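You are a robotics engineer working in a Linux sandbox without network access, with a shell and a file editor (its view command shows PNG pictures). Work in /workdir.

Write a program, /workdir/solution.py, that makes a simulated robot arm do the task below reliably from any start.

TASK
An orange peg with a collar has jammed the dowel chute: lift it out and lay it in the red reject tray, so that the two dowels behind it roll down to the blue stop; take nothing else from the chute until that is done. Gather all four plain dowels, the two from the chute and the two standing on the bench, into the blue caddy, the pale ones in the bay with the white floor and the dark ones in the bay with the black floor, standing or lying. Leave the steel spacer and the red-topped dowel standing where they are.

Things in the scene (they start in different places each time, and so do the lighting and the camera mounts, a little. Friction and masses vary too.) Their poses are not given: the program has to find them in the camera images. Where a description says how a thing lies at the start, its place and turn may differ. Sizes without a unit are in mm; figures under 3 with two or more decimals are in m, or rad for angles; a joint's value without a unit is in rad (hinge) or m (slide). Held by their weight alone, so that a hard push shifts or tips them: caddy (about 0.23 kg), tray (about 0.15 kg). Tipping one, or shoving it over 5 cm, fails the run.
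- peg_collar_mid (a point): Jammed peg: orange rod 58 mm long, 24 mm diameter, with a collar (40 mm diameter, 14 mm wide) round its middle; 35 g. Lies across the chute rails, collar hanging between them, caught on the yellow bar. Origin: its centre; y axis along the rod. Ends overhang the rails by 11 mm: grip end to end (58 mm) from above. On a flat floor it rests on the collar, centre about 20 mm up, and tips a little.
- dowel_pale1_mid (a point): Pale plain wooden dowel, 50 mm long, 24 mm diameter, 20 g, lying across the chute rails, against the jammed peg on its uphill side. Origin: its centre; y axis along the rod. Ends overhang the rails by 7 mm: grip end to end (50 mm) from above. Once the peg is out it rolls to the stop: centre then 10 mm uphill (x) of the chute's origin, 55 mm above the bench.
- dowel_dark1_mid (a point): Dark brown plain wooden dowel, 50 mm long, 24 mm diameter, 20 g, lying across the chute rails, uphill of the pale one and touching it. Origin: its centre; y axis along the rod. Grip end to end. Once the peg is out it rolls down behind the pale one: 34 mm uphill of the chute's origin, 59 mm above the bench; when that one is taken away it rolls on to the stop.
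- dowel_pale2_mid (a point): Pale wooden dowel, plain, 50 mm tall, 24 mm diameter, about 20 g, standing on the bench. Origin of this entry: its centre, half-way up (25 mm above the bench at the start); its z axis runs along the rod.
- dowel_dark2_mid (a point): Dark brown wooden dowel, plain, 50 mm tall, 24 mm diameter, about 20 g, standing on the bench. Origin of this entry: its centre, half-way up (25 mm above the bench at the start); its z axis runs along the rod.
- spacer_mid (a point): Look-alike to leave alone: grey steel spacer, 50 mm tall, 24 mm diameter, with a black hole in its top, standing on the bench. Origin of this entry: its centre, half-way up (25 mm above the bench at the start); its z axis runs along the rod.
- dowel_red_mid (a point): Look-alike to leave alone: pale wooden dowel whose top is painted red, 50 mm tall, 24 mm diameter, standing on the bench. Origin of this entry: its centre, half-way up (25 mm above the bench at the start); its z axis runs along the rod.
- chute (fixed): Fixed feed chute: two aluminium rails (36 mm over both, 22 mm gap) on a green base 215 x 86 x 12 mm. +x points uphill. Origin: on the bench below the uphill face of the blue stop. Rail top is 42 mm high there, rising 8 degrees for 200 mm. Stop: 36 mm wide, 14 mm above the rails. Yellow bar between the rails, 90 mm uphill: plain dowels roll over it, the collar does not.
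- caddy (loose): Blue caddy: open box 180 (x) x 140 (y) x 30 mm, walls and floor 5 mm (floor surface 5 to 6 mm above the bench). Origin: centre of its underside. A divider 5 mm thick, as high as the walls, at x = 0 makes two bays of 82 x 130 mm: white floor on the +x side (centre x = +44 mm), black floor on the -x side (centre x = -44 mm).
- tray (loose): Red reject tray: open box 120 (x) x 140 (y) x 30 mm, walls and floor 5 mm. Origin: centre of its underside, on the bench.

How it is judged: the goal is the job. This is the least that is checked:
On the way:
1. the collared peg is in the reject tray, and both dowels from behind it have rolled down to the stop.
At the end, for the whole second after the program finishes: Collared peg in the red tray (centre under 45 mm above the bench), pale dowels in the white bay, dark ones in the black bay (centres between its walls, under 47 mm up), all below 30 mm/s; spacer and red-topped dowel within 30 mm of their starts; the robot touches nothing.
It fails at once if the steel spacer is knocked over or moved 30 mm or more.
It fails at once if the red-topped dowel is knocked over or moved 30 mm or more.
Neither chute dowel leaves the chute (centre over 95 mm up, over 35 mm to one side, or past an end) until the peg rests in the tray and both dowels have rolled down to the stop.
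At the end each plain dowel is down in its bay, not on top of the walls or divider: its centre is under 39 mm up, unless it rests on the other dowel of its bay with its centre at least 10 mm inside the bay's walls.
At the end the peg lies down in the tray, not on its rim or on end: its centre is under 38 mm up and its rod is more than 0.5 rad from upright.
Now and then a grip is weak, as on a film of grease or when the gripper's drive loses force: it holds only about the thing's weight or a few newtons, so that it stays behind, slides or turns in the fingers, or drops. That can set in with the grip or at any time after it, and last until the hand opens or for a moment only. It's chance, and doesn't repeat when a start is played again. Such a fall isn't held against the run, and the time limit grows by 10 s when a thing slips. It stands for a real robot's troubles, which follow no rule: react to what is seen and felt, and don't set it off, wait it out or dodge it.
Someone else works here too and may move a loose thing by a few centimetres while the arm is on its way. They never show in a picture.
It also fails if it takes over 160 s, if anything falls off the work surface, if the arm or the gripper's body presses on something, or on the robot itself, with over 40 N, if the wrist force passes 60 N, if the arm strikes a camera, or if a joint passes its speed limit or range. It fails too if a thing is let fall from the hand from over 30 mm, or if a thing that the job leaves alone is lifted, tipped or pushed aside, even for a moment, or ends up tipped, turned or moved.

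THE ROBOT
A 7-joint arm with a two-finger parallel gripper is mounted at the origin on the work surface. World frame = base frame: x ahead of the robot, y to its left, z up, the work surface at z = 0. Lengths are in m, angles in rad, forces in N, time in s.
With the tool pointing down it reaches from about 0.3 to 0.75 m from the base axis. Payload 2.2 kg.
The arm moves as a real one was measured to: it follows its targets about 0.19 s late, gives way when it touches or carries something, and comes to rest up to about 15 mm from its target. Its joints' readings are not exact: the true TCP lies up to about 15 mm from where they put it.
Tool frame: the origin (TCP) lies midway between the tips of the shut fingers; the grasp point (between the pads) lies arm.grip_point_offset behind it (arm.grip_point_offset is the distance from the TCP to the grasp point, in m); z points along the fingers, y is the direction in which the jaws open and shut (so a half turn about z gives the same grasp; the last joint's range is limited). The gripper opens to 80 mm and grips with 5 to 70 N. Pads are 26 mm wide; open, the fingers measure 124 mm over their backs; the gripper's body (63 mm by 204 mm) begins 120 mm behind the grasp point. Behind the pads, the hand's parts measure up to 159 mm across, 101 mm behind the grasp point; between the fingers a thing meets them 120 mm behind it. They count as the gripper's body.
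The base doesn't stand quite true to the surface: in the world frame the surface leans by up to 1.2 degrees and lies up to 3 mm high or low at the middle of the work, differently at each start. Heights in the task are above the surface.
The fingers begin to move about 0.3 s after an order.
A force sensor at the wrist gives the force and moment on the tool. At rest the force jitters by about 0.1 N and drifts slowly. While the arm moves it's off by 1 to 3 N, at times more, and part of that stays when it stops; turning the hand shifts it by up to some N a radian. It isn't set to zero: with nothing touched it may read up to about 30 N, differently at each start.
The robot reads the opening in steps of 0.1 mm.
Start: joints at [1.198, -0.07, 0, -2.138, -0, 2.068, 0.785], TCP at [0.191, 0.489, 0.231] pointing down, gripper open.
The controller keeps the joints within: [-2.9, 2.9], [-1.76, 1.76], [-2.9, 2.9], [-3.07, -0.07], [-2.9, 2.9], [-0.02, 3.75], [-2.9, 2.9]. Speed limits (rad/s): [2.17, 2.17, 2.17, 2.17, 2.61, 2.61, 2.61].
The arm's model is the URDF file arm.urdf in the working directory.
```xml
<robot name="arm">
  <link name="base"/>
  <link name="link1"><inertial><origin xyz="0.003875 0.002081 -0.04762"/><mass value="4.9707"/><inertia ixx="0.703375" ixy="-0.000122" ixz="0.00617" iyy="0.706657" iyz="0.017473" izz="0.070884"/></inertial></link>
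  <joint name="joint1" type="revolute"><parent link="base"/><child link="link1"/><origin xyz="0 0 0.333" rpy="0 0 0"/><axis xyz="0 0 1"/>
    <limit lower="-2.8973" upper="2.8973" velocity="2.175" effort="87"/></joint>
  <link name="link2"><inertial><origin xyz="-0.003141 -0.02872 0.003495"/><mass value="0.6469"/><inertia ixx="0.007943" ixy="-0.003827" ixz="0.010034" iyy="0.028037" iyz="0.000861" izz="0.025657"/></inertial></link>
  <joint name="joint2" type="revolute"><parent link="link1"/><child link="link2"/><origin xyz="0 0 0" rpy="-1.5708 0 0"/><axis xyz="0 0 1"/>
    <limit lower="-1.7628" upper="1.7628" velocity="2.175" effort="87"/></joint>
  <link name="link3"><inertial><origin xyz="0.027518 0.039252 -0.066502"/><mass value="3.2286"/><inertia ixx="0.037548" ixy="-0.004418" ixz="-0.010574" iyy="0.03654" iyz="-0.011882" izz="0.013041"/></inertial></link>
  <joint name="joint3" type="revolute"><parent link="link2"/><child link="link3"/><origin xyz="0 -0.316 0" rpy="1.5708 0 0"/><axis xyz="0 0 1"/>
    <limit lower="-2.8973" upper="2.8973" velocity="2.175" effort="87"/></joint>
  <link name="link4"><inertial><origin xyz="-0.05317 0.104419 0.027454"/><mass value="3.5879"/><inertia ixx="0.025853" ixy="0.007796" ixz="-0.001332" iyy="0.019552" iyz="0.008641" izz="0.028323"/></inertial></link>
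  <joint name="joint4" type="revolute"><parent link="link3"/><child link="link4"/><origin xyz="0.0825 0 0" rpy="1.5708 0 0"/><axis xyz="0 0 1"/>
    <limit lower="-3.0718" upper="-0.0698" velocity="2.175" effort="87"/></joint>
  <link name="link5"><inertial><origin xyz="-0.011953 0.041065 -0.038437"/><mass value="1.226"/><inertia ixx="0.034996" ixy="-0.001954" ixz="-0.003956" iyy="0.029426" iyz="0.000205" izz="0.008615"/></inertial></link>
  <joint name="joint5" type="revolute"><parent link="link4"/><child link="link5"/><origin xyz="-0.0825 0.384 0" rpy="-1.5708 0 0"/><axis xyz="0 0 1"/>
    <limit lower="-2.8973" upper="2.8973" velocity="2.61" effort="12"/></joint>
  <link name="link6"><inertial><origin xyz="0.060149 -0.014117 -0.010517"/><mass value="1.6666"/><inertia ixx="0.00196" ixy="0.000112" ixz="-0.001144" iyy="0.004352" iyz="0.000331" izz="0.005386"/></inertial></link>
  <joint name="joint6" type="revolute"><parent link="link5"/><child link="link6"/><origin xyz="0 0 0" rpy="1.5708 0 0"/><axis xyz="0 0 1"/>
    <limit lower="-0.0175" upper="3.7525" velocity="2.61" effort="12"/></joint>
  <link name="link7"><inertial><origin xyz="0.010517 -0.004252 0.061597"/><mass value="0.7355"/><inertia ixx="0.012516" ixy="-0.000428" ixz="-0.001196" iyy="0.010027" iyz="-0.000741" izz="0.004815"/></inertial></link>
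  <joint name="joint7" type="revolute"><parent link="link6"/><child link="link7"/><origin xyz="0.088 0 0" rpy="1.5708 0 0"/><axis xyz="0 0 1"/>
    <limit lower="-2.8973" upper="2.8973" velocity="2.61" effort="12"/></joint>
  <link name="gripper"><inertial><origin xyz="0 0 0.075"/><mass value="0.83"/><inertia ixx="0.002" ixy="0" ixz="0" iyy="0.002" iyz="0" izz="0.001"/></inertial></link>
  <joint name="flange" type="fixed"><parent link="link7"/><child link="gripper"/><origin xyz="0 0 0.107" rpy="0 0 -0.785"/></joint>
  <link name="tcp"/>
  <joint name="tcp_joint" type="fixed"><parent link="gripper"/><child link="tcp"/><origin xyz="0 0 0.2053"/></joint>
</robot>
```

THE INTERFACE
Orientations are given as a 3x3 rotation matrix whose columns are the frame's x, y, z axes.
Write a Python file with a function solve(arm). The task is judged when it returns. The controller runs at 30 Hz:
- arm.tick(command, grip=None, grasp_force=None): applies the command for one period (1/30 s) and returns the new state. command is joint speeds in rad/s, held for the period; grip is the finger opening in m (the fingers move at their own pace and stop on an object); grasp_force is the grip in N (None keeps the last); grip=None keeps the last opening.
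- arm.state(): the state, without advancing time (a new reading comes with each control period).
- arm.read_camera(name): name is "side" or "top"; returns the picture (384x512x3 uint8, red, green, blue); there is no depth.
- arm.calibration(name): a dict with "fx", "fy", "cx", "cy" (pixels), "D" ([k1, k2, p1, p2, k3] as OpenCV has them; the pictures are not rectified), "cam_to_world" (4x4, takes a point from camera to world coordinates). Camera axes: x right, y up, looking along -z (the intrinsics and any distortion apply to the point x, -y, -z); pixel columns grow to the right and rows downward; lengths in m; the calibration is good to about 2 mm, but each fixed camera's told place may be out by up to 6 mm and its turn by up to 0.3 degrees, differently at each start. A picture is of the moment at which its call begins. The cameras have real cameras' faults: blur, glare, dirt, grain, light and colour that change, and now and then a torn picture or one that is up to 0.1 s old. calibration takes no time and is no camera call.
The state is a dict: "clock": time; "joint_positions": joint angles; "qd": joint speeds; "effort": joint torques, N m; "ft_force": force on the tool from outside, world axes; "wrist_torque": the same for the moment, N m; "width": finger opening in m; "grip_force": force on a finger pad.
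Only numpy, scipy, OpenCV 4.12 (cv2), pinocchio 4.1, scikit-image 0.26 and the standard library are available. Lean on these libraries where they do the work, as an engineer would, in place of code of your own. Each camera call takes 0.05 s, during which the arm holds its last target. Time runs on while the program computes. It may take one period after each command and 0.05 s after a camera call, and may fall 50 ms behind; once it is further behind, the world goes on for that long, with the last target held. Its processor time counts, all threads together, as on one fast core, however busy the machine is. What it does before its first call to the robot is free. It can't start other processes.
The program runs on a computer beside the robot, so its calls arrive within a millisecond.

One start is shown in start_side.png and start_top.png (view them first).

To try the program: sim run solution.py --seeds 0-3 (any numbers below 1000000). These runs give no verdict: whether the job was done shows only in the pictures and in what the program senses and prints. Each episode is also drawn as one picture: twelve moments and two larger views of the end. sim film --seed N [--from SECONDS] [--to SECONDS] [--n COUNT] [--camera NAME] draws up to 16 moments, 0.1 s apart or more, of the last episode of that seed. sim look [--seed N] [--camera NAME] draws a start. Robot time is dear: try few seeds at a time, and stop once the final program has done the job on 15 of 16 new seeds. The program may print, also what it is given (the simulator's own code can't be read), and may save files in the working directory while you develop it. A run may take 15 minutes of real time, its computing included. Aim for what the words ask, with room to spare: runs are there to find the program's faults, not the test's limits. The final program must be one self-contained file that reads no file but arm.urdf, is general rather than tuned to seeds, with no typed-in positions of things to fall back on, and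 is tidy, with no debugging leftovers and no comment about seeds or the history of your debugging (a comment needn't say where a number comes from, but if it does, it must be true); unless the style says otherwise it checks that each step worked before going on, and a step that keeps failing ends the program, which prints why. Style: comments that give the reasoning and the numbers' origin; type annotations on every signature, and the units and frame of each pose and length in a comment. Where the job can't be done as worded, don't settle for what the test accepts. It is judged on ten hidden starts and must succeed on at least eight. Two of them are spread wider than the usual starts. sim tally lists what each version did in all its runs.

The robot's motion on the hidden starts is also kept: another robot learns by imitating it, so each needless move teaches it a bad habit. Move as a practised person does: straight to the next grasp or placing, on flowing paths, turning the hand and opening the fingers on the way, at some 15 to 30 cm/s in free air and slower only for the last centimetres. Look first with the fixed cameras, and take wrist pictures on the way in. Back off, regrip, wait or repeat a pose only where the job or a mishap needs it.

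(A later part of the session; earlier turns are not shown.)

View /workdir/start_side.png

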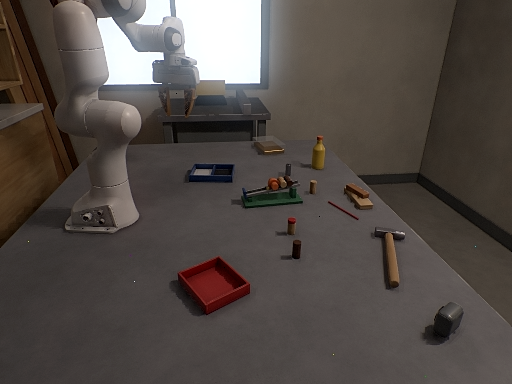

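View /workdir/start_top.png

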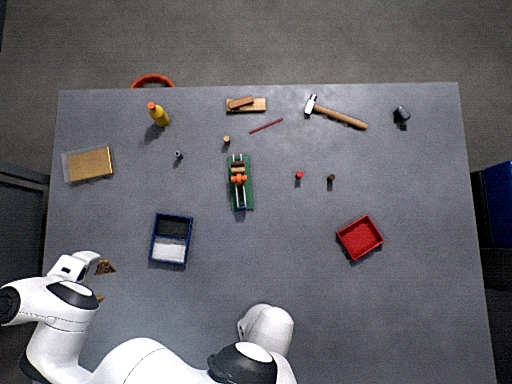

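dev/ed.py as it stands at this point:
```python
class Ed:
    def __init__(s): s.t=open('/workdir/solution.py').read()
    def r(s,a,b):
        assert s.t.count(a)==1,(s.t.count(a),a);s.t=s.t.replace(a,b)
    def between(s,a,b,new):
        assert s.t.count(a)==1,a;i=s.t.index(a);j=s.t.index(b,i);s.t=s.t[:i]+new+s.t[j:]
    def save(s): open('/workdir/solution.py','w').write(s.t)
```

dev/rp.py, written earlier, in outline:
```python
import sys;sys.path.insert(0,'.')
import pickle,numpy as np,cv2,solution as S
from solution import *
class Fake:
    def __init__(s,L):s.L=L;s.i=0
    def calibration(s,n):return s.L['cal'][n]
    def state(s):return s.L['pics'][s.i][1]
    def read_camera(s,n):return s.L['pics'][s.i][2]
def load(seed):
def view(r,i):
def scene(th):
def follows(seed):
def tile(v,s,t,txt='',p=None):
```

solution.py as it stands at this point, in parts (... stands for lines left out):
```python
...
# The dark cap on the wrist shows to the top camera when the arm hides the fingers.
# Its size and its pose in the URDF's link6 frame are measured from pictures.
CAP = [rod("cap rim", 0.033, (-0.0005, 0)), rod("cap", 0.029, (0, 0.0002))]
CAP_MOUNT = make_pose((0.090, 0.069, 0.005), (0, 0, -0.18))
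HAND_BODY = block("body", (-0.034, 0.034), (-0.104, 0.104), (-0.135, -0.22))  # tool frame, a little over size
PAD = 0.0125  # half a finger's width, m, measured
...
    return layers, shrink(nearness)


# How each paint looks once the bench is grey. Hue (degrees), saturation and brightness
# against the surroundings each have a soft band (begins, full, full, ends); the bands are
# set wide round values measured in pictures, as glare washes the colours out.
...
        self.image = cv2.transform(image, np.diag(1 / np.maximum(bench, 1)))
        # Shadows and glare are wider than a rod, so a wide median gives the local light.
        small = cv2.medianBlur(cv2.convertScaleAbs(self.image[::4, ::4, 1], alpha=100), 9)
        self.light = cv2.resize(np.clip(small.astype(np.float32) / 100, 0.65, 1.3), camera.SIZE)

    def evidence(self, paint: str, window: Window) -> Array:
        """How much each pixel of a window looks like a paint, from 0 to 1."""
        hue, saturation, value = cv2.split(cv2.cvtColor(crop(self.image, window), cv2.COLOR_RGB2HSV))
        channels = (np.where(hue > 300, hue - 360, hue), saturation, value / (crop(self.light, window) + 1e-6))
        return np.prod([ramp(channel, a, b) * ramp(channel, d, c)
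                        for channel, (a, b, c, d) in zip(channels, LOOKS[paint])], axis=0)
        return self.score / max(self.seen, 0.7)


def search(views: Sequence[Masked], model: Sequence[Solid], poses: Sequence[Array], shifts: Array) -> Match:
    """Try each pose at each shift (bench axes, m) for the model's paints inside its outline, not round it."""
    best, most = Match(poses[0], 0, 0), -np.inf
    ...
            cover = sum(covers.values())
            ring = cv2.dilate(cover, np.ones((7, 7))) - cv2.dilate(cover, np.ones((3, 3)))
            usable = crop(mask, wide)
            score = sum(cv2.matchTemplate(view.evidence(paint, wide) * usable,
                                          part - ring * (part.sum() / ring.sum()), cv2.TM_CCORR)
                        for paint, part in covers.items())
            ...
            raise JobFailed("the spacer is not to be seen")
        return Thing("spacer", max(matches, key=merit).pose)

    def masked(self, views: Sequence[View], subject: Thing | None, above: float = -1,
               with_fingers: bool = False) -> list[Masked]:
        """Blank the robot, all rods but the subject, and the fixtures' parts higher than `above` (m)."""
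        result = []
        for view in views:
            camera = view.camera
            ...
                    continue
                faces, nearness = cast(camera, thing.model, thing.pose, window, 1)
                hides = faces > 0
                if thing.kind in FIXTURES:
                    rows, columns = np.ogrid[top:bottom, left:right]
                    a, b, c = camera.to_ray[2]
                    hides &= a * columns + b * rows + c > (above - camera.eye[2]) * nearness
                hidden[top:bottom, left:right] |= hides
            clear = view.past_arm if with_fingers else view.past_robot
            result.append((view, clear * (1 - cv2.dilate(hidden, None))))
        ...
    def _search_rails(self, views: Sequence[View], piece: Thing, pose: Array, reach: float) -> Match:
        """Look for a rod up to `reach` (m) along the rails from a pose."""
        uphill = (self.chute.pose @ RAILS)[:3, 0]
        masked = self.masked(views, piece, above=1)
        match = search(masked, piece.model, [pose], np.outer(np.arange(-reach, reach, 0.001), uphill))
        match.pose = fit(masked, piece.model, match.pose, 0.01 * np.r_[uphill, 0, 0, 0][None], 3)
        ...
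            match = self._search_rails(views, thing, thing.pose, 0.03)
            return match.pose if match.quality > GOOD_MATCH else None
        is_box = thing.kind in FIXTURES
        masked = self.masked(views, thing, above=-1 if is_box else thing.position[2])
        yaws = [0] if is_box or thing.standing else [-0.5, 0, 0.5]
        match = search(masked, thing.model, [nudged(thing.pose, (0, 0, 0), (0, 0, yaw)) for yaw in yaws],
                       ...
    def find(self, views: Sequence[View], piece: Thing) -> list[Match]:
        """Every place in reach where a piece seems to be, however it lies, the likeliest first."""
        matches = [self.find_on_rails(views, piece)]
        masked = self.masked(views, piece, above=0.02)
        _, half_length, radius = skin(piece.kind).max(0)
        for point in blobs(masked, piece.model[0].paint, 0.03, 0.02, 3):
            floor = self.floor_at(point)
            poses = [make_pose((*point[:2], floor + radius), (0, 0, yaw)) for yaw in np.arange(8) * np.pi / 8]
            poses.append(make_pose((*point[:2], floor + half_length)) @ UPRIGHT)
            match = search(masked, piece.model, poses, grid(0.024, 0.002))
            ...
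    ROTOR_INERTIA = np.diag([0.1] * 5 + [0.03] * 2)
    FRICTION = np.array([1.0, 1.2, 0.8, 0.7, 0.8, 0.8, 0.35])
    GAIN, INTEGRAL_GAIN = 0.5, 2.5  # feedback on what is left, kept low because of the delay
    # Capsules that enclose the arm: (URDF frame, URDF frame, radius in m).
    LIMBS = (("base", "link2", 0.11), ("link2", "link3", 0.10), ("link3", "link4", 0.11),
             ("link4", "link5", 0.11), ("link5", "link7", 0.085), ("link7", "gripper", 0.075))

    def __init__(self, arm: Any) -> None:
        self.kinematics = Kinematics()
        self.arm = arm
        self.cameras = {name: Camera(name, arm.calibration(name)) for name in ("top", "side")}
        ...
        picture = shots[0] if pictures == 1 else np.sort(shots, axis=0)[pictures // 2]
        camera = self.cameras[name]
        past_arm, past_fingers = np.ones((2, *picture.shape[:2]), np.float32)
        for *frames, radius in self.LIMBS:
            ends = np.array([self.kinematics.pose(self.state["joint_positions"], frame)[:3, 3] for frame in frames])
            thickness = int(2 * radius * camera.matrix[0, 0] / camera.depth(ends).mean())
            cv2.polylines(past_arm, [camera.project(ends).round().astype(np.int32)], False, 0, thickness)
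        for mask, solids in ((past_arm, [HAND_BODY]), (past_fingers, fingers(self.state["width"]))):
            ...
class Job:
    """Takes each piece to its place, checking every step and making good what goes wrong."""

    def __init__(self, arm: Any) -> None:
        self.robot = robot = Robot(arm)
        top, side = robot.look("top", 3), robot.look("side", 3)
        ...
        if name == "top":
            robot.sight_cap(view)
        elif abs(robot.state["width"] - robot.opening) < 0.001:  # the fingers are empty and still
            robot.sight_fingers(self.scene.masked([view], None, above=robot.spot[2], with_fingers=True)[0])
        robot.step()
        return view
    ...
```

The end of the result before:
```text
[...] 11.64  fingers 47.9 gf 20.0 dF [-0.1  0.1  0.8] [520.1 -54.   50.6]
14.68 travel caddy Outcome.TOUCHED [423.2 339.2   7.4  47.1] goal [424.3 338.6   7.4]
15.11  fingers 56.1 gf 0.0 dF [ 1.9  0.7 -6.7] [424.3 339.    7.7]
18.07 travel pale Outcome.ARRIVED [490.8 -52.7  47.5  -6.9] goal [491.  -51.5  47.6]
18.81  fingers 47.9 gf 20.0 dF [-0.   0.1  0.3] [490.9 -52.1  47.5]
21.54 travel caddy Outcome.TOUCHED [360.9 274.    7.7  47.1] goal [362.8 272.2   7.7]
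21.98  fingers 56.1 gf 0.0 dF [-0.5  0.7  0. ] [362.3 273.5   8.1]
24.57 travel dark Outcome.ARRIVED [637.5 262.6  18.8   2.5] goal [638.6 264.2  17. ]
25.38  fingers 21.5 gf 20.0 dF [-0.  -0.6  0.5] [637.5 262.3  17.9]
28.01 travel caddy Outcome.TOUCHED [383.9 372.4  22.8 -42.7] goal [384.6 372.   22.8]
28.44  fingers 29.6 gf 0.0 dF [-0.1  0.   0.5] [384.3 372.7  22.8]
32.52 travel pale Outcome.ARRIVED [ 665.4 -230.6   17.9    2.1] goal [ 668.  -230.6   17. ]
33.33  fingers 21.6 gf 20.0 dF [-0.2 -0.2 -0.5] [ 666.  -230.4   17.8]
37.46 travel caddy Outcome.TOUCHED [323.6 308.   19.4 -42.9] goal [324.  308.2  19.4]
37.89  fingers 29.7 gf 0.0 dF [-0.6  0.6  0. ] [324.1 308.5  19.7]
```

```bash
cd /workdir; grep -v sight data/run_4.txt | awk '$1>15 && $1<39' | grep -E "dark|find|travel"; grep -v sight data/run_11.txt | awk '$1>28'; grep -v sight data/run_2.txt | tail -22; python3 dev/rp.py 4:dark:15:19 2:dark:35:50 11:dark:28:33 11:pale:38:40 11:dark:38:39.5
```

View /tmp/a.png

View /workdir/pics/film_29_4.png

```text
15.84     follow dark ['top'] None
16.36     follow dark ['side'] [ 46.2 -19.4   0. ]
16.84     follow dark ['top'] [-27.  -12.2   0. ]
17.36     follow dark ['side'] [ 43.2 -21.3   0. ]
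17.93 travel pale Outcome.ARRIVED [486.3  58.7  48.   -7.6] goal [486.   57.7  47.6]
18.19     follow dark ['top', 'side'] [45.4 -9.1  0. ]
19.64     follow dark ['top'] [-6.1 28.   0. ]
20.12     follow dark ['side'] [ 46.7 -19.3   0. ]
20.64     follow dark ['top'] None
21.12     follow dark ['side'] [ 46.4 -19.4   0. ]
21.66 travel caddy Outcome.TOUCHED [ 359.6 -361.2    9.7   63.1] goal [ 359.4 -361.7    9.7]
22.64     follow dark ['top'] [-0.9 -0.   0. ]
23.16     follow dark ['side'] [-0.2 -1.1  0. ]
23.64     follow dark ['top'] None
24.16     follow dark ['side'] [ 0.1 -1.   0. ]
24.76 travel dark Outcome.ARRIVED [ 605.7 -185.2   18.    63. ] goal [ 606.4 -184.6   17. ]
25.73 travel caddy Outcome.LOOSE [ 605.9 -185.2   18.    62.9] goal [ 606.4 -184.6   18. ]
28.81 travel caddy Outcome.TOUCHED [ 386.6 -276.9   46.5   62.6] goal [ 386.4 -276.8   46.5]
29.44 travel caddy Outcome.TOUCHED [ 389.  -278.5   47.4   62.6] goal [ 386.4 -276.8   47.4]
30.81 travel dark Outcome.ARRIVED [ 385.8 -275.1   46.7   63. ] goal [ 389.1 -277.5   46.6]
31.07     follow dark ['top', 'side'] [ -0.8 -18.6   0. ]
31.71     follow dark ['top', 'side'] None
33.67     follow dark ['top', 'side'] [-9.8  4.8  0. ]
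33.83  find dark [([383.0, -275.0, 17.0], 0.46, 0.97)]
34.09     follow dark ['top', 'side'] [-9.   5.2  0. ]
34.23  find dark [([381.0, -263.0, 17.0], 0.44, 0.95)]
34.58  find dark [([374.0, -252.0, 17.0], 0.36, 0.8)]
34.90  find dark [([384.0, -274.0, 17.0], 0.56, 0.96)]
35.24  find dark [([358.0, -265.0, 17.0], 0.47, 0.77)]
35.58  find dark [([384.0, -267.0, 17.0], 0.48, 0.95)]
35.92  find dark [([384.0, -270.0, 17.0], 0.52, 0.97)]
38.03  find dark [([375.0, -288.0, 17.0], 0.91, 1.75), ([374.0, -289.0, 17.0], 0.9, 1.72), ([428.0, -332.0, 30.0], 0.47, 0.79)]
38.37  find dark [([385.0, -291.0, 17.0], 0.91, 1.63), ([427.0, -332.0, 30.0], 0.48, 0.79)]
38.71  find dark [([374.0, -288.0, 17.0], 0.83, 1.75), ([374.0, -289.0, 17.0], 0.81, 1.71), ([369.0, -288.0, 17.0], 0.75, 1.81), ([427.0, -332.0, 30.0], 0.48, 0.79)]
28.01 travel caddy Outcome.TOUCHED [383.9 372.4  22.8 -42.7] goal [384.6 372.   22.8]
28.27     follow dark ['top', 'side'] None
28.31     follow pale ['top', 'side'] None
28.44  fingers 29.6 gf 0.0 dF [-0.1  0.   0.5] [384.3 372.7  22.8]
28.93     follow pale ['side'] [-0.1 -0.2  0. ]
28.96     follow dark ['side'] None
28.99     follow pale ['side'] None
29.02     follow dark ['side'] None
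29.41     follow pale ['top'] None
29.44     follow dark ['top'] None
29.48     follow pale ['top'] None
29.51     follow dark ['top'] None
29.93     follow pale ['side'] [-0.3 -0.6  0. ]
29.96     follow dark ['side'] None
29.99     follow pale ['side'] None
30.02     follow dark ['side'] None
30.41     follow pale ['top'] None
30.44     follow dark ['top'] None
30.48     follow pale ['top'] None
30.51     follow dark ['top'] None
30.93     follow pale ['side'] [-0.3 -0.6  0. ]
30.96     follow dark ['side'] None
30.99     follow pale ['side'] None
31.02     follow dark ['side'] None
31.41     follow pale ['top'] None
31.44     follow dark ['top'] None
31.48     follow pale ['top'] [ 6.1 -8.1  0. ]
31.51     follow dark ['top'] None
31.93     follow pale ['side'] [-0.8 -1.3  0. ]
31.96     follow dark ['side'] None
31.99     follow pale ['side'] None
32.02     follow dark ['side'] None
32.52 travel pale Outcome.ARRIVED [ 665.4 -230.6   17.9    2.1] goal [ 668.  -230.6   17. ]
32.79     follow dark ['top', 'side'] None
32.83     follow pale ['top', 'side'] None
32.86     follow dark ['top', 'side'] None
33.33  fingers 21.6 gf 20.0 dF [-0.2 -0.2 -0.5] [ 666.  -230.4   17.8]
34.24     follow caddy ['top'] [0.6 0.3 0. ]
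34.27     follow dark ['top'] None
34.31     follow pale ['top'] None
34.34     follow dark ['top'] None
34.76     follow caddy ['side'] [-0.7 -2.1  0. ]
34.79     follow dark ['side'] None
34.83     follow pale ['side'] None
34.86     follow dark ['side'] None
35.24     follow caddy ['top'] [ 1.5 -0.   0. ]
35.27     follow dark ['top'] None
35.31     follow pale ['top'] [ 13.7 -15.4   0. ]
35.34     follow dark ['top'] None
35.76     follow caddy ['side'] [ 0.3 -0.6  0. ]
35.79     follow dark ['side'] None
35.83     follow pale ['side'] None
35.86     follow dark ['side'] None
36.24     follow caddy ['top'] None
36.27     follow dark ['top'] None
36.31     follow pale ['top'] None
36.34     follow dark ['top'] None
36.76     follow caddy ['side'] [-0.3 -0.6  0. ]
36.79     follow dark ['side'] None
36.83     follow pale ['side'] None
36.86     follow dark ['side'] None
37.46 travel caddy Outcome.TOUCHED [323.6 308.   19.4 -42.9] goal [324.  308.2  19.4]
37.73     follow dark ['top', 'side'] None
37.76     follow pale ['top', 'side'] None
37.79     follow dark ['top', 'side'] None
37.89  fingers 29.7 gf 0.0 dF [-0.6  0.6  0. ] [324.1 308.5  19.7]
39.36     follow peg ['top', 'side'] [ 1.  -2.2  0. ]
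39.39     follow pale ['top', 'side'] None
39.42     follow dark ['top', 'side'] None
39.46     follow pale ['top', 'side'] None
39.49     follow dark ['top', 'side'] None
39.76     follow pale ['top', 'side'] None
39.79     follow dark ['top', 'side'] None
39.83     follow pale ['top', 'side'] None
39.86     follow dark ['top', 'side'] None
40.76     follow dark ['top', 'side'] None
40.79     follow pale ['top', 'side'] None
40.83     follow dark ['top', 'side'] None
40.88  find pale [([364.0, 269.0, 17.0], 0.45, 0.57)]
41.14     follow dark ['top', 'side'] None
41.17     follow pale ['top', 'side'] None
41.21     follow dark ['top', 'side'] None
41.21  find pale [([364.0, 269.0, 17.0], 0.46, 0.57)]
43.46     follow dark ['top', 'side'] None
43.49     follow pale ['top', 'side'] [ 1.7 -4.   0. ]
43.52     follow dark ['top', 'side'] None
43.58  find pale [([363.0, 271.0, 17.0], 0.95, 1.58)]
43.84     follow dark ['top', 'side'] None
43.88     follow dark ['top', 'side'] None
43.88  find pale [([365.0, 270.0, 17.0], 1.34, 1.58)]
44.11     follow caddy ['top', 'side'] [0.9 0.4 0. ]
45.01     follow dark ['top', 'side'] None
45.09  find dark [([304.0, -235.0, 17.0], 0.25, 0.44)]
45.36     follow dark ['top', 'side'] None
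45.46  find dark []
46.29     follow dark ['top', 'side'] None
46.38  find dark []
49.28     follow dark ['top', 'side'] None
49.41  find dark []
36.17     follow peg ['top', 'side'] [-1.4 -0.4  0. ]
36.20     follow pale ['top', 'side'] None
36.23     follow dark ['top', 'side'] [1.6 3.4 0. ]
36.27     follow pale ['top', 'side'] None
36.30     follow dark ['top', 'side'] None
36.57     follow pale ['top', 'side'] None
36.60     follow pale ['top', 'side'] None
36.63     follow dark ['top', 'side'] None
37.53     follow pale ['top', 'side'] None
37.57     follow pale ['top', 'side'] None
37.60     follow dark ['top', 'side'] [ 9.8 -9.   0. ]
37.73  find dark [([454.0, 228.0, 12.0], 0.45, 1.07), ([494.0, -201.0, 17.0], 0.39, 0.56), ([578.0, 313.0, 17.0], 0.35, 0.65), ([519.0, 342.0, 17.0], 0.34, 0.52)]
38.00     follow pale ['top', 'side'] None
38.03     follow pale ['top', 'side'] None
38.07     follow dark ['top', 'side'] [11.4 -9.3  0. ]
38.20  find dark [([453.0, 227.0, 12.0], 0.49, 1.12), ([577.0, 315.0, 17.0], 0.38, 0.73), ([518.0, 342.0, 17.0], 0.35, 0.52)]
40.30     follow pale ['top', 'side'] [2.8 2.2 0. ]
40.33     follow pale ['top', 'side'] [0.6 2.  0. ]
40.47  find dark [([464.0, 219.0, 12.0], 0.48, 0.62), ([508.0, 198.0, 12.0], 0.43, 0.48), ([575.0, 314.0, 17.0], 0.42, 0.55)]
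40.77  find dark [([462.0, -193.0, 30.0], 0.48, 1.24), ([471.0, 214.0, 12.0], 0.47, 0.63), ([507.0, 198.0, 12.0], 0.43, 0.48), ([575.0, 314.0, 17.0], 0.43, 0.55)]
41.09  find dark [([463.0, -195.0, 30.0], 0.49, 1.25), ([455.0, -138.0, 30.0], 0.48, 1.3), ([470.0, 213.0, 12.0], 0.48, 0.64), ([470.0, 204.0, 12.0], 0.46, 0.67), ([574.0, 312.0, 17.0], 0.36, 0.47)]
41.33     follow caddy ['top', 'side'] [0.3 0.5 0. ]
```

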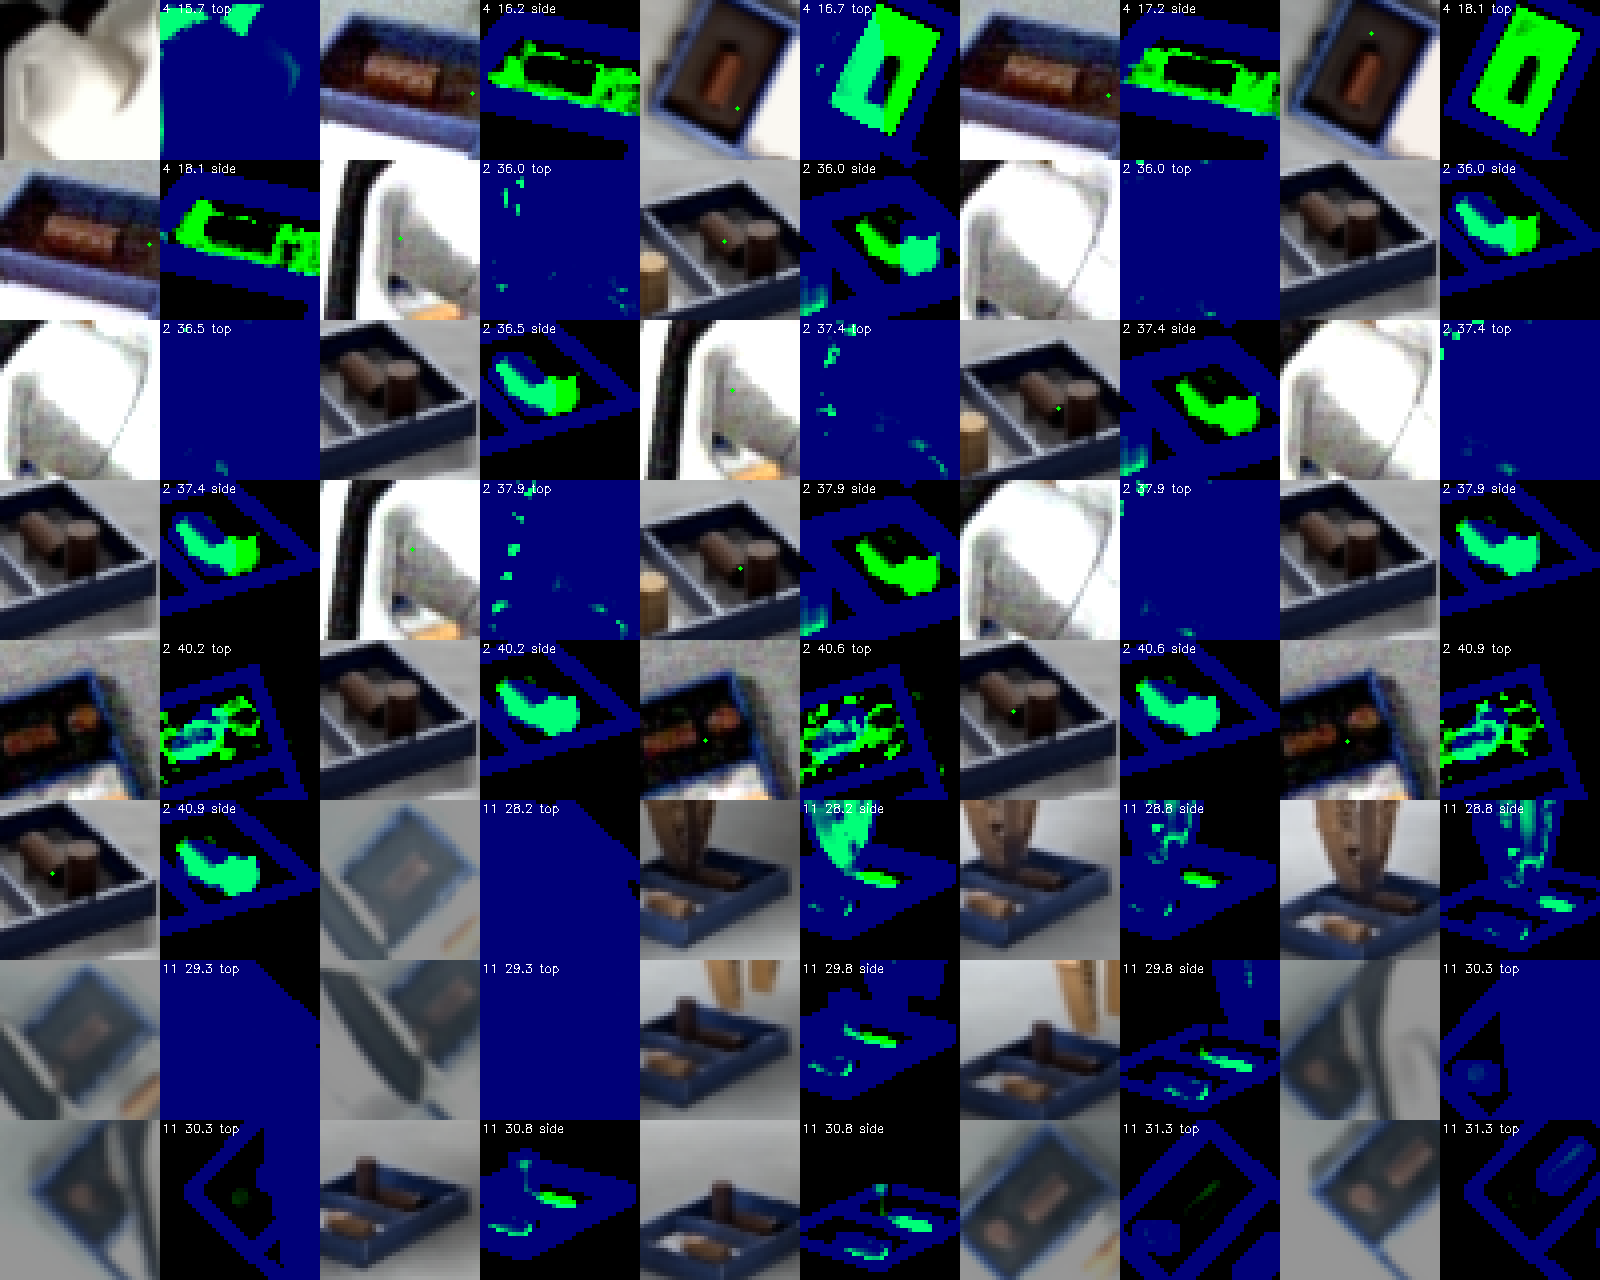

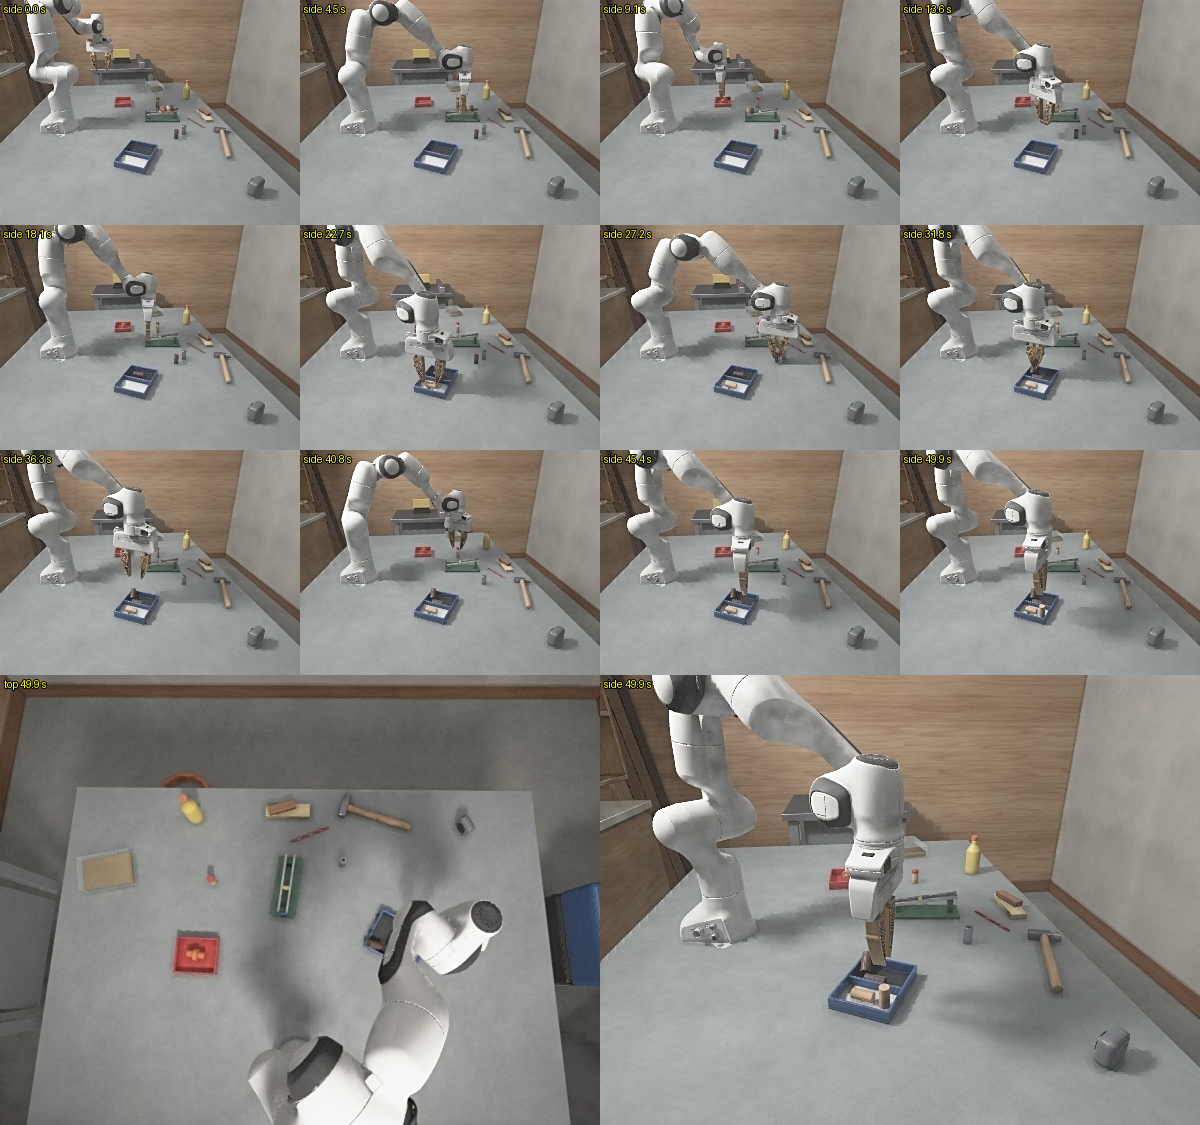

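```bash
cd /workdir; python3 - <<'E'
import sys;sys.path.insert(0,'dev')
from ed import Ed
e=Ed()
e.between("# How each paint looks","LOOKS |=",'''# How each paint looks once the bench is grey: soft bands (begins, full, full, ends) of hue in
# degrees, of saturation and of brightness, and the chroma at which it counts in full.
# The bands are set wide round values measured in pictures, as glare washes colours out.
ANY = (-99, -98, 998, 999)
LOOKS = {
    "green": ((85, 110, 175, 195), (0.05, 0.16, 2, 3), ANY, 0.05),
    "blue": ((185, 200, 250, 280), (0.10, 0.30, 2, 3), ANY, 0.15),
    "red": ((-40, -22, 6, 13), (0.08, 0.30, 2, 3), (0.15, 0.45, 8, 9), 0.2),
    "orange": ((6, 12, 36, 60), (0.36, 0.58, 2, 3), (0.35, 0.60, 8, 9), 0.5),
    "pale": ((14, 23, 50, 70), (0.07, 0.24, 0.75, 0.98), (0.32, 0.58, 8, 9), 0.25),
    "dark": ((-4, 6, 26, 44), (0.05, 0.18, 2, 3), (-2, -1, 0.75, 1.1), 0.35),
    "steel": (ANY, (-2, -1, 0.2, 0.4), (-2, -1, 0.65, 0.92), 0),
    "finger": ((8, 18, 45, 60), (0.12, 0.35, 2, 3), ANY, 0.05),
    "cap": (ANY, (-2, -1, 0.3, 0.5), (-2, -1, 0.5, 1.5), 0),
}
''')
e.between("        channels = (np.where","\n\nMasked =",'''        *bands, full_chroma = LOOKS[paint]
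        channels = (np.where(hue > 300, hue - 360, hue), saturation, value / (crop(self.light, window) + 1e-6))
        fits = [ramp(channel, a, b) * ramp(channel, d, c) for channel, (a, b, c, d) in zip(channels, bands)]
        if full_chroma:  # near black, a slight tint or grain would pass for any colour
            fits.append(np.sqrt(ramp(saturation * value, 0, full_chroma)))
        return np.prod(fits, axis=0)
''')
e.r("/ 100, 0.65, 1.3)","/ 100, 0.85, 1.3)")
e.between("            score = sum(cv2.matchTemplate","            total +=",'''            ring_seen = overlap(usable, ring) + 0.02 * ring.sum()
            maps = np.zeros((*ring_seen.shape, 2), np.float32)
            for paint, part in covers.items():
                evidence, seen = view.evidence(paint, wide) * usable, overlap(usable, part)
                score = overlap(evidence, part) - seen * overlap(evidence, ring) / ring_seen
                maps += np.dstack([score, seen]) / cover.sum()
''')
e.r("def search(",'''def overlap(image: Array, stencil: Array) -> Array:
    """An image's sum under a stencil, for each placing of the stencil."""
    return cv2.matchTemplate(image, stencil, cv2.TM_CCORR)


def search(''')
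e.between("    def masked(","        result = []",'''    def masked(self, views: Sequence[View], subject: Thing | None, point: Array | None = None,
               with_fingers: bool = False) -> list[Masked]:
        """Blank the robot and all things but the subject.

        Given a bench point (m), only those parts of the fixtures are blanked that could hide it.
        """
''')
e.r("                if thing.kind in FIXTURES:\n","                if thing.kind in FIXTURES and point is not None:\n")
e.r("                    hides &= a * columns + b * rows + c > (above - camera.eye[2]) * nearness\n","                    higher = a * columns + b * rows + c > (point[2] - camera.eye[2]) * nearness\n                    hides &= higher & (nearness * (camera.depth(point) + RADIUS) > 1)\n")
e.r("self.masked(views, piece, above=1)","self.masked(views, piece, self.across_rails(RAIL_LENGTH)[:3, 3])")
e.r("above=-1 if is_box else thing.position[2]","None if is_box else thing.position")
e.r("above=robot.spot[2], with","robot.spot[:3], with")
e.r('''        masked = self.masked(views, piece, above=0.02)
''','')
e.r('''        for point in blobs(masked, piece.model[0].paint, 0.03, 0.02, 3):
            floor = self.floor_at(point)
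''','''        overhead = np.array([0, 0, 1.0])  # a point that no fixture can hide, m
        for point in blobs(self.masked(views, piece, overhead), piece.model[0].paint, 0.03, 0.02, 3):
            masked, floor = self.masked(views, piece, point), self.floor_at(point)
''')
e.between("    # Capsules that","\n    def __init__(self, arm",'''    # Capsules that cover the arm in pictures: a URDF frame, both ends in it and the radius, m.
    LIMBS = (("base", (-0.03, 0, 0), (0, 0, 0.33), 0.11),
             ("link2", (0, 0, -0.06), (0, 0, 0.06), 0.08),
             ("link2", (0, 0, 0), (0, -0.3, 0), 0.08),
             ("link4", (0, 0, -0.05), (0, 0, 0.05), 0.08),
             ("link4", (-0.06, 0.03, 0), (-0.08, 0.38, 0), 0.07),
             ("link5", (0, 0.06, -0.2), (0, 0.08, 0), 0.06),
             ("link6", (0, 0, 0), (0.088, 0, 0), 0.06),
             ("link7", (0, 0, -0.04), (0, 0, 0.12), 0.06),
             ("gripper", (0, -0.06, -0.02), (0, 0.06, -0.02), 0.055))
''')
e.r('''        for *frames, radius in self.LIMBS:
            ends = np.array([self.kinematics.pose(self.state["joint_positions"], frame)[:3, 3] for frame in frames])
''','''        for frame, *local_ends, radius in self.LIMBS:
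            ends = transform(self.kinematics.pose(self.state["joint_positions"], frame), local_ends)
''')
e.r("(0.090, 0.069, 0.005)","(0.0895, 0.071, 0.0045)")
e.save()
E
cat > dev/mk.py <<'E'
import sys;sys.path.insert(0,'dev')
from rp import *
L,r=load(12);out=[]
for n in('top','side'):
  I=[i for i,p in enumerate(L['pics']) if p[0]==n]
  for i in I[::len(I)//(6 if n=='top' else 3)][:6 if n=='top' else 3]:
    v=view(r,i);im=np.clip(v.image[...,::-1]*140,0,255).astype('u1').copy();cv2.drawContours(im,cv2.findContours((1-v.past_robot).astype('u1'),1,1)[0],-1,(0,255,0));out.append(im)
sheet(out,3)
E
python3 dev/mk.py
cat > dev/ev.py <<'E'
import sys;sys.path.insert(0,'dev')
from rp import *
from multiprocessing import Pool
cv2.setNumThreads(0)
def go(seed):
    last={};o=[];tl=0
    for now,V,s,t in follows(seed):
        for v in V:last[v.camera.name]=(now,v)
        if len(last)<2 or t.kind in FIXTURES or now<8 or now-min(x[0] for x in last.values())>.6 or now-tl<1.2 or (seed=='4' and now>19) or now>36:continue
        if any(p.position[2]>.075 for p in s.pieces):continue
        tl=now;row='%s %4.1f '%(seed,now)
        for p in s.pieces:
            M=s.find([last['top'][1],last['side'][1]],p);T=[m for m in M if distance(m.pose,p.pose)<.025];Fa=[m for m in M if distance(m.pose,p.pose)>=.025]
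            row+='| %-4s%s %s %s '%(p.kind,'H' if s.is_home(p) else ' ','%.2f/%.1f'%(T[0].score,T[0].seen) if T else '   --   ','F%.2f/%.1f'%(Fa[0].score,Fa[0].seen) if Fa else ' '*9)
        o.append(row)
    return '\n'.join(o)
with Pool(4) as p:print('\n'.join(p.map(go,sys.argv[1:])))
E
OPENBLAS_NUM_THREADS=1 python3 dev/ev.py 0 2 4 11 12
```

View /tmp/a.png

```text
0 10.5 | peg H    --              | pale  1.56/1.7 F0.32/0.4 | dark  0.99/1.8 F0.37/0.7 | pale  1.76/1.9           | dark     --    F0.37/0.7 
0 12.0 | peg H 1.36/2.0           | pale  1.39/1.5 F0.46/0.5 | dark  0.83/1.4 F0.36/1.0 | pale  1.74/1.9           | dark  0.42/1.0 F0.36/1.0 
0 17.7 | peg H 0.69/1.0           | pale  1.71/2.0           | darkH 0.49/1.0           | pale  1.79/1.9           | dark     --              
0 24.4 | peg H 0.90/1.3           | paleH 0.81/1.0           | darkH 0.48/1.0 F0.34/1.0 | pale  1.78/1.9           | dark     --    F0.34/1.0 
0 31.4 | peg H 0.69/1.0           | paleH 0.70/1.0           | darkH 0.44/1.0           | paleH    --              | dark     --              
0 32.9 | peg H 1.02/2.0           | paleH 1.75/2.0           | darkH 1.19/2.0 F0.43/1.2 | paleH 1.73/1.9           | dark  0.36/0.8 F0.43/1.2 
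2  8.8 | peg H    --              | pale  1.38/1.6 F0.36/0.4 | dark  1.00/1.9 F0.27/0.6 | pale  1.64/2.0           | dark     --              
2 10.2 | peg H 0.86/1.2           | pale  0.67/0.8 F0.33/0.4 | dark     --    F0.27/0.8 | pale  1.64/2.0           | dark  0.61/1.5 F0.26/0.6 
2 12.4 | peg H 0.92/1.0           | pale     --              | dark     --              | pale  1.66/2.0           | dark  0.51/1.0           
2 14.8 | peg H 0.92/1.0           | pale     --              | darkH 0.41/0.9           | pale  1.61/2.0           | dark  0.51/1.0           
2 20.6 | peg H 0.93/1.0           | paleH 0.85/1.0           | darkH 1.19/2.0           | pale  1.61/2.0           | dark  0.64/1.5           
2 27.2 | peg H 0.91/1.0           | paleH 0.64/0.9           | darkH 0.47/1.0           | paleH    --    F0.51/0.7 | dark  0.53/1.0           
2 28.7 | peg H    --              | paleH 1.37/1.6           | darkH 0.73/2.0           | paleH 1.12/1.4 F0.37/0.7 | dark     --              
4  9.5 | peg H    --    F0.86/1.0 | pale  1.42/1.6           | dark  1.25/1.9           | pale  1.26/1.4           | dark  1.42/2.0           
4 16.2 | peg H 0.87/1.0           | pale  0.89/1.0           | darkH 0.28/0.5 F0.42/1.0 | pale  0.98/1.0 F0.55/1.3 | dark  1.13/2.0 F0.34/0.6 
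4 18.1 | peg H 1.63/1.9           | pale     --    F0.30/0.8 | darkH 0.82/1.9 F0.36/1.0 | pale  1.34/1.4 F0.31/0.6 | dark  1.43/2.0 F0.36/1.0 
11  9.2 | peg H 0.88/1.0           | pale     --              | dark  0.73/1.7           | pale  1.41/2.0           | dark     --              
11 16.4 | peg H 1.07/2.0           | pale  0.81/2.0           | darkH    --              | pale  1.06/2.0           | dark  0.76/2.0           
11 18.2 | peg H 0.95/2.0           | pale     --              | darkH    --              | pale  0.96/2.0           | dark     --              
11 20.8 | peg H 0.87/2.0           | pale     --              | darkH    --              | pale  0.94/2.0           | dark     --              
11 22.9 | peg H 0.89/2.0           | paleH 0.28/0.4           | darkH    --              | pale  1.18/2.0           | dark  0.82/2.0           
11 24.7 | peg H 0.93/2.0           | paleH 0.26/0.4           | darkH    --              | pale  1.22/2.0           | dark     --              
11 28.2 | peg H 0.89/2.0           | paleH 0.66/1.7           | darkH    --              | pale  1.17/2.0           | darkH    --              
11 29.8 | peg H 1.05/2.0           | paleH 1.17/1.6           | darkH    --              | pale  0.95/2.0           | darkH    --              
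11 31.3 | peg H 0.90/2.0           | paleH 0.90/1.5           | darkH    --              | pale  0.93/1.0           | darkH    --              
11 32.7 | peg H 0.88/1.2           | paleH    --              | darkH    --              | pale     --              | darkH    --              
12  9.3 | peg H 0.58/0.6           | pale  0.77/1.1 F0.42/0.5 | dark  1.03/1.8 F0.41/0.7 | pale  1.50/1.6           | dark  1.02/2.0           
12 15.6 | peg H 1.38/1.6           | pale     --              | darkH 0.92/1.4           | pale  1.10/1.2           | dark  0.68/1.3           
12 21.8 | peg H 1.07/1.1           | paleH 0.88/1.0           | darkH 0.76/1.2 F0.36/1.0 | pale  1.13/1.2           | dark  1.11/2.0 F0.36/1.0 
12 28.4 | peg H 1.59/2.0           | paleH 0.88/1.0           | darkH 0.55/1.0           | pale  0.91/1.0           | darkH 0.47/0.8           
12 29.9 | peg H 0.97/1.1           | paleH 1.70/2.0           | darkH 1.31/2.0           | pale     --    F0.87/0.9 | darkH 1.00/1.8
```

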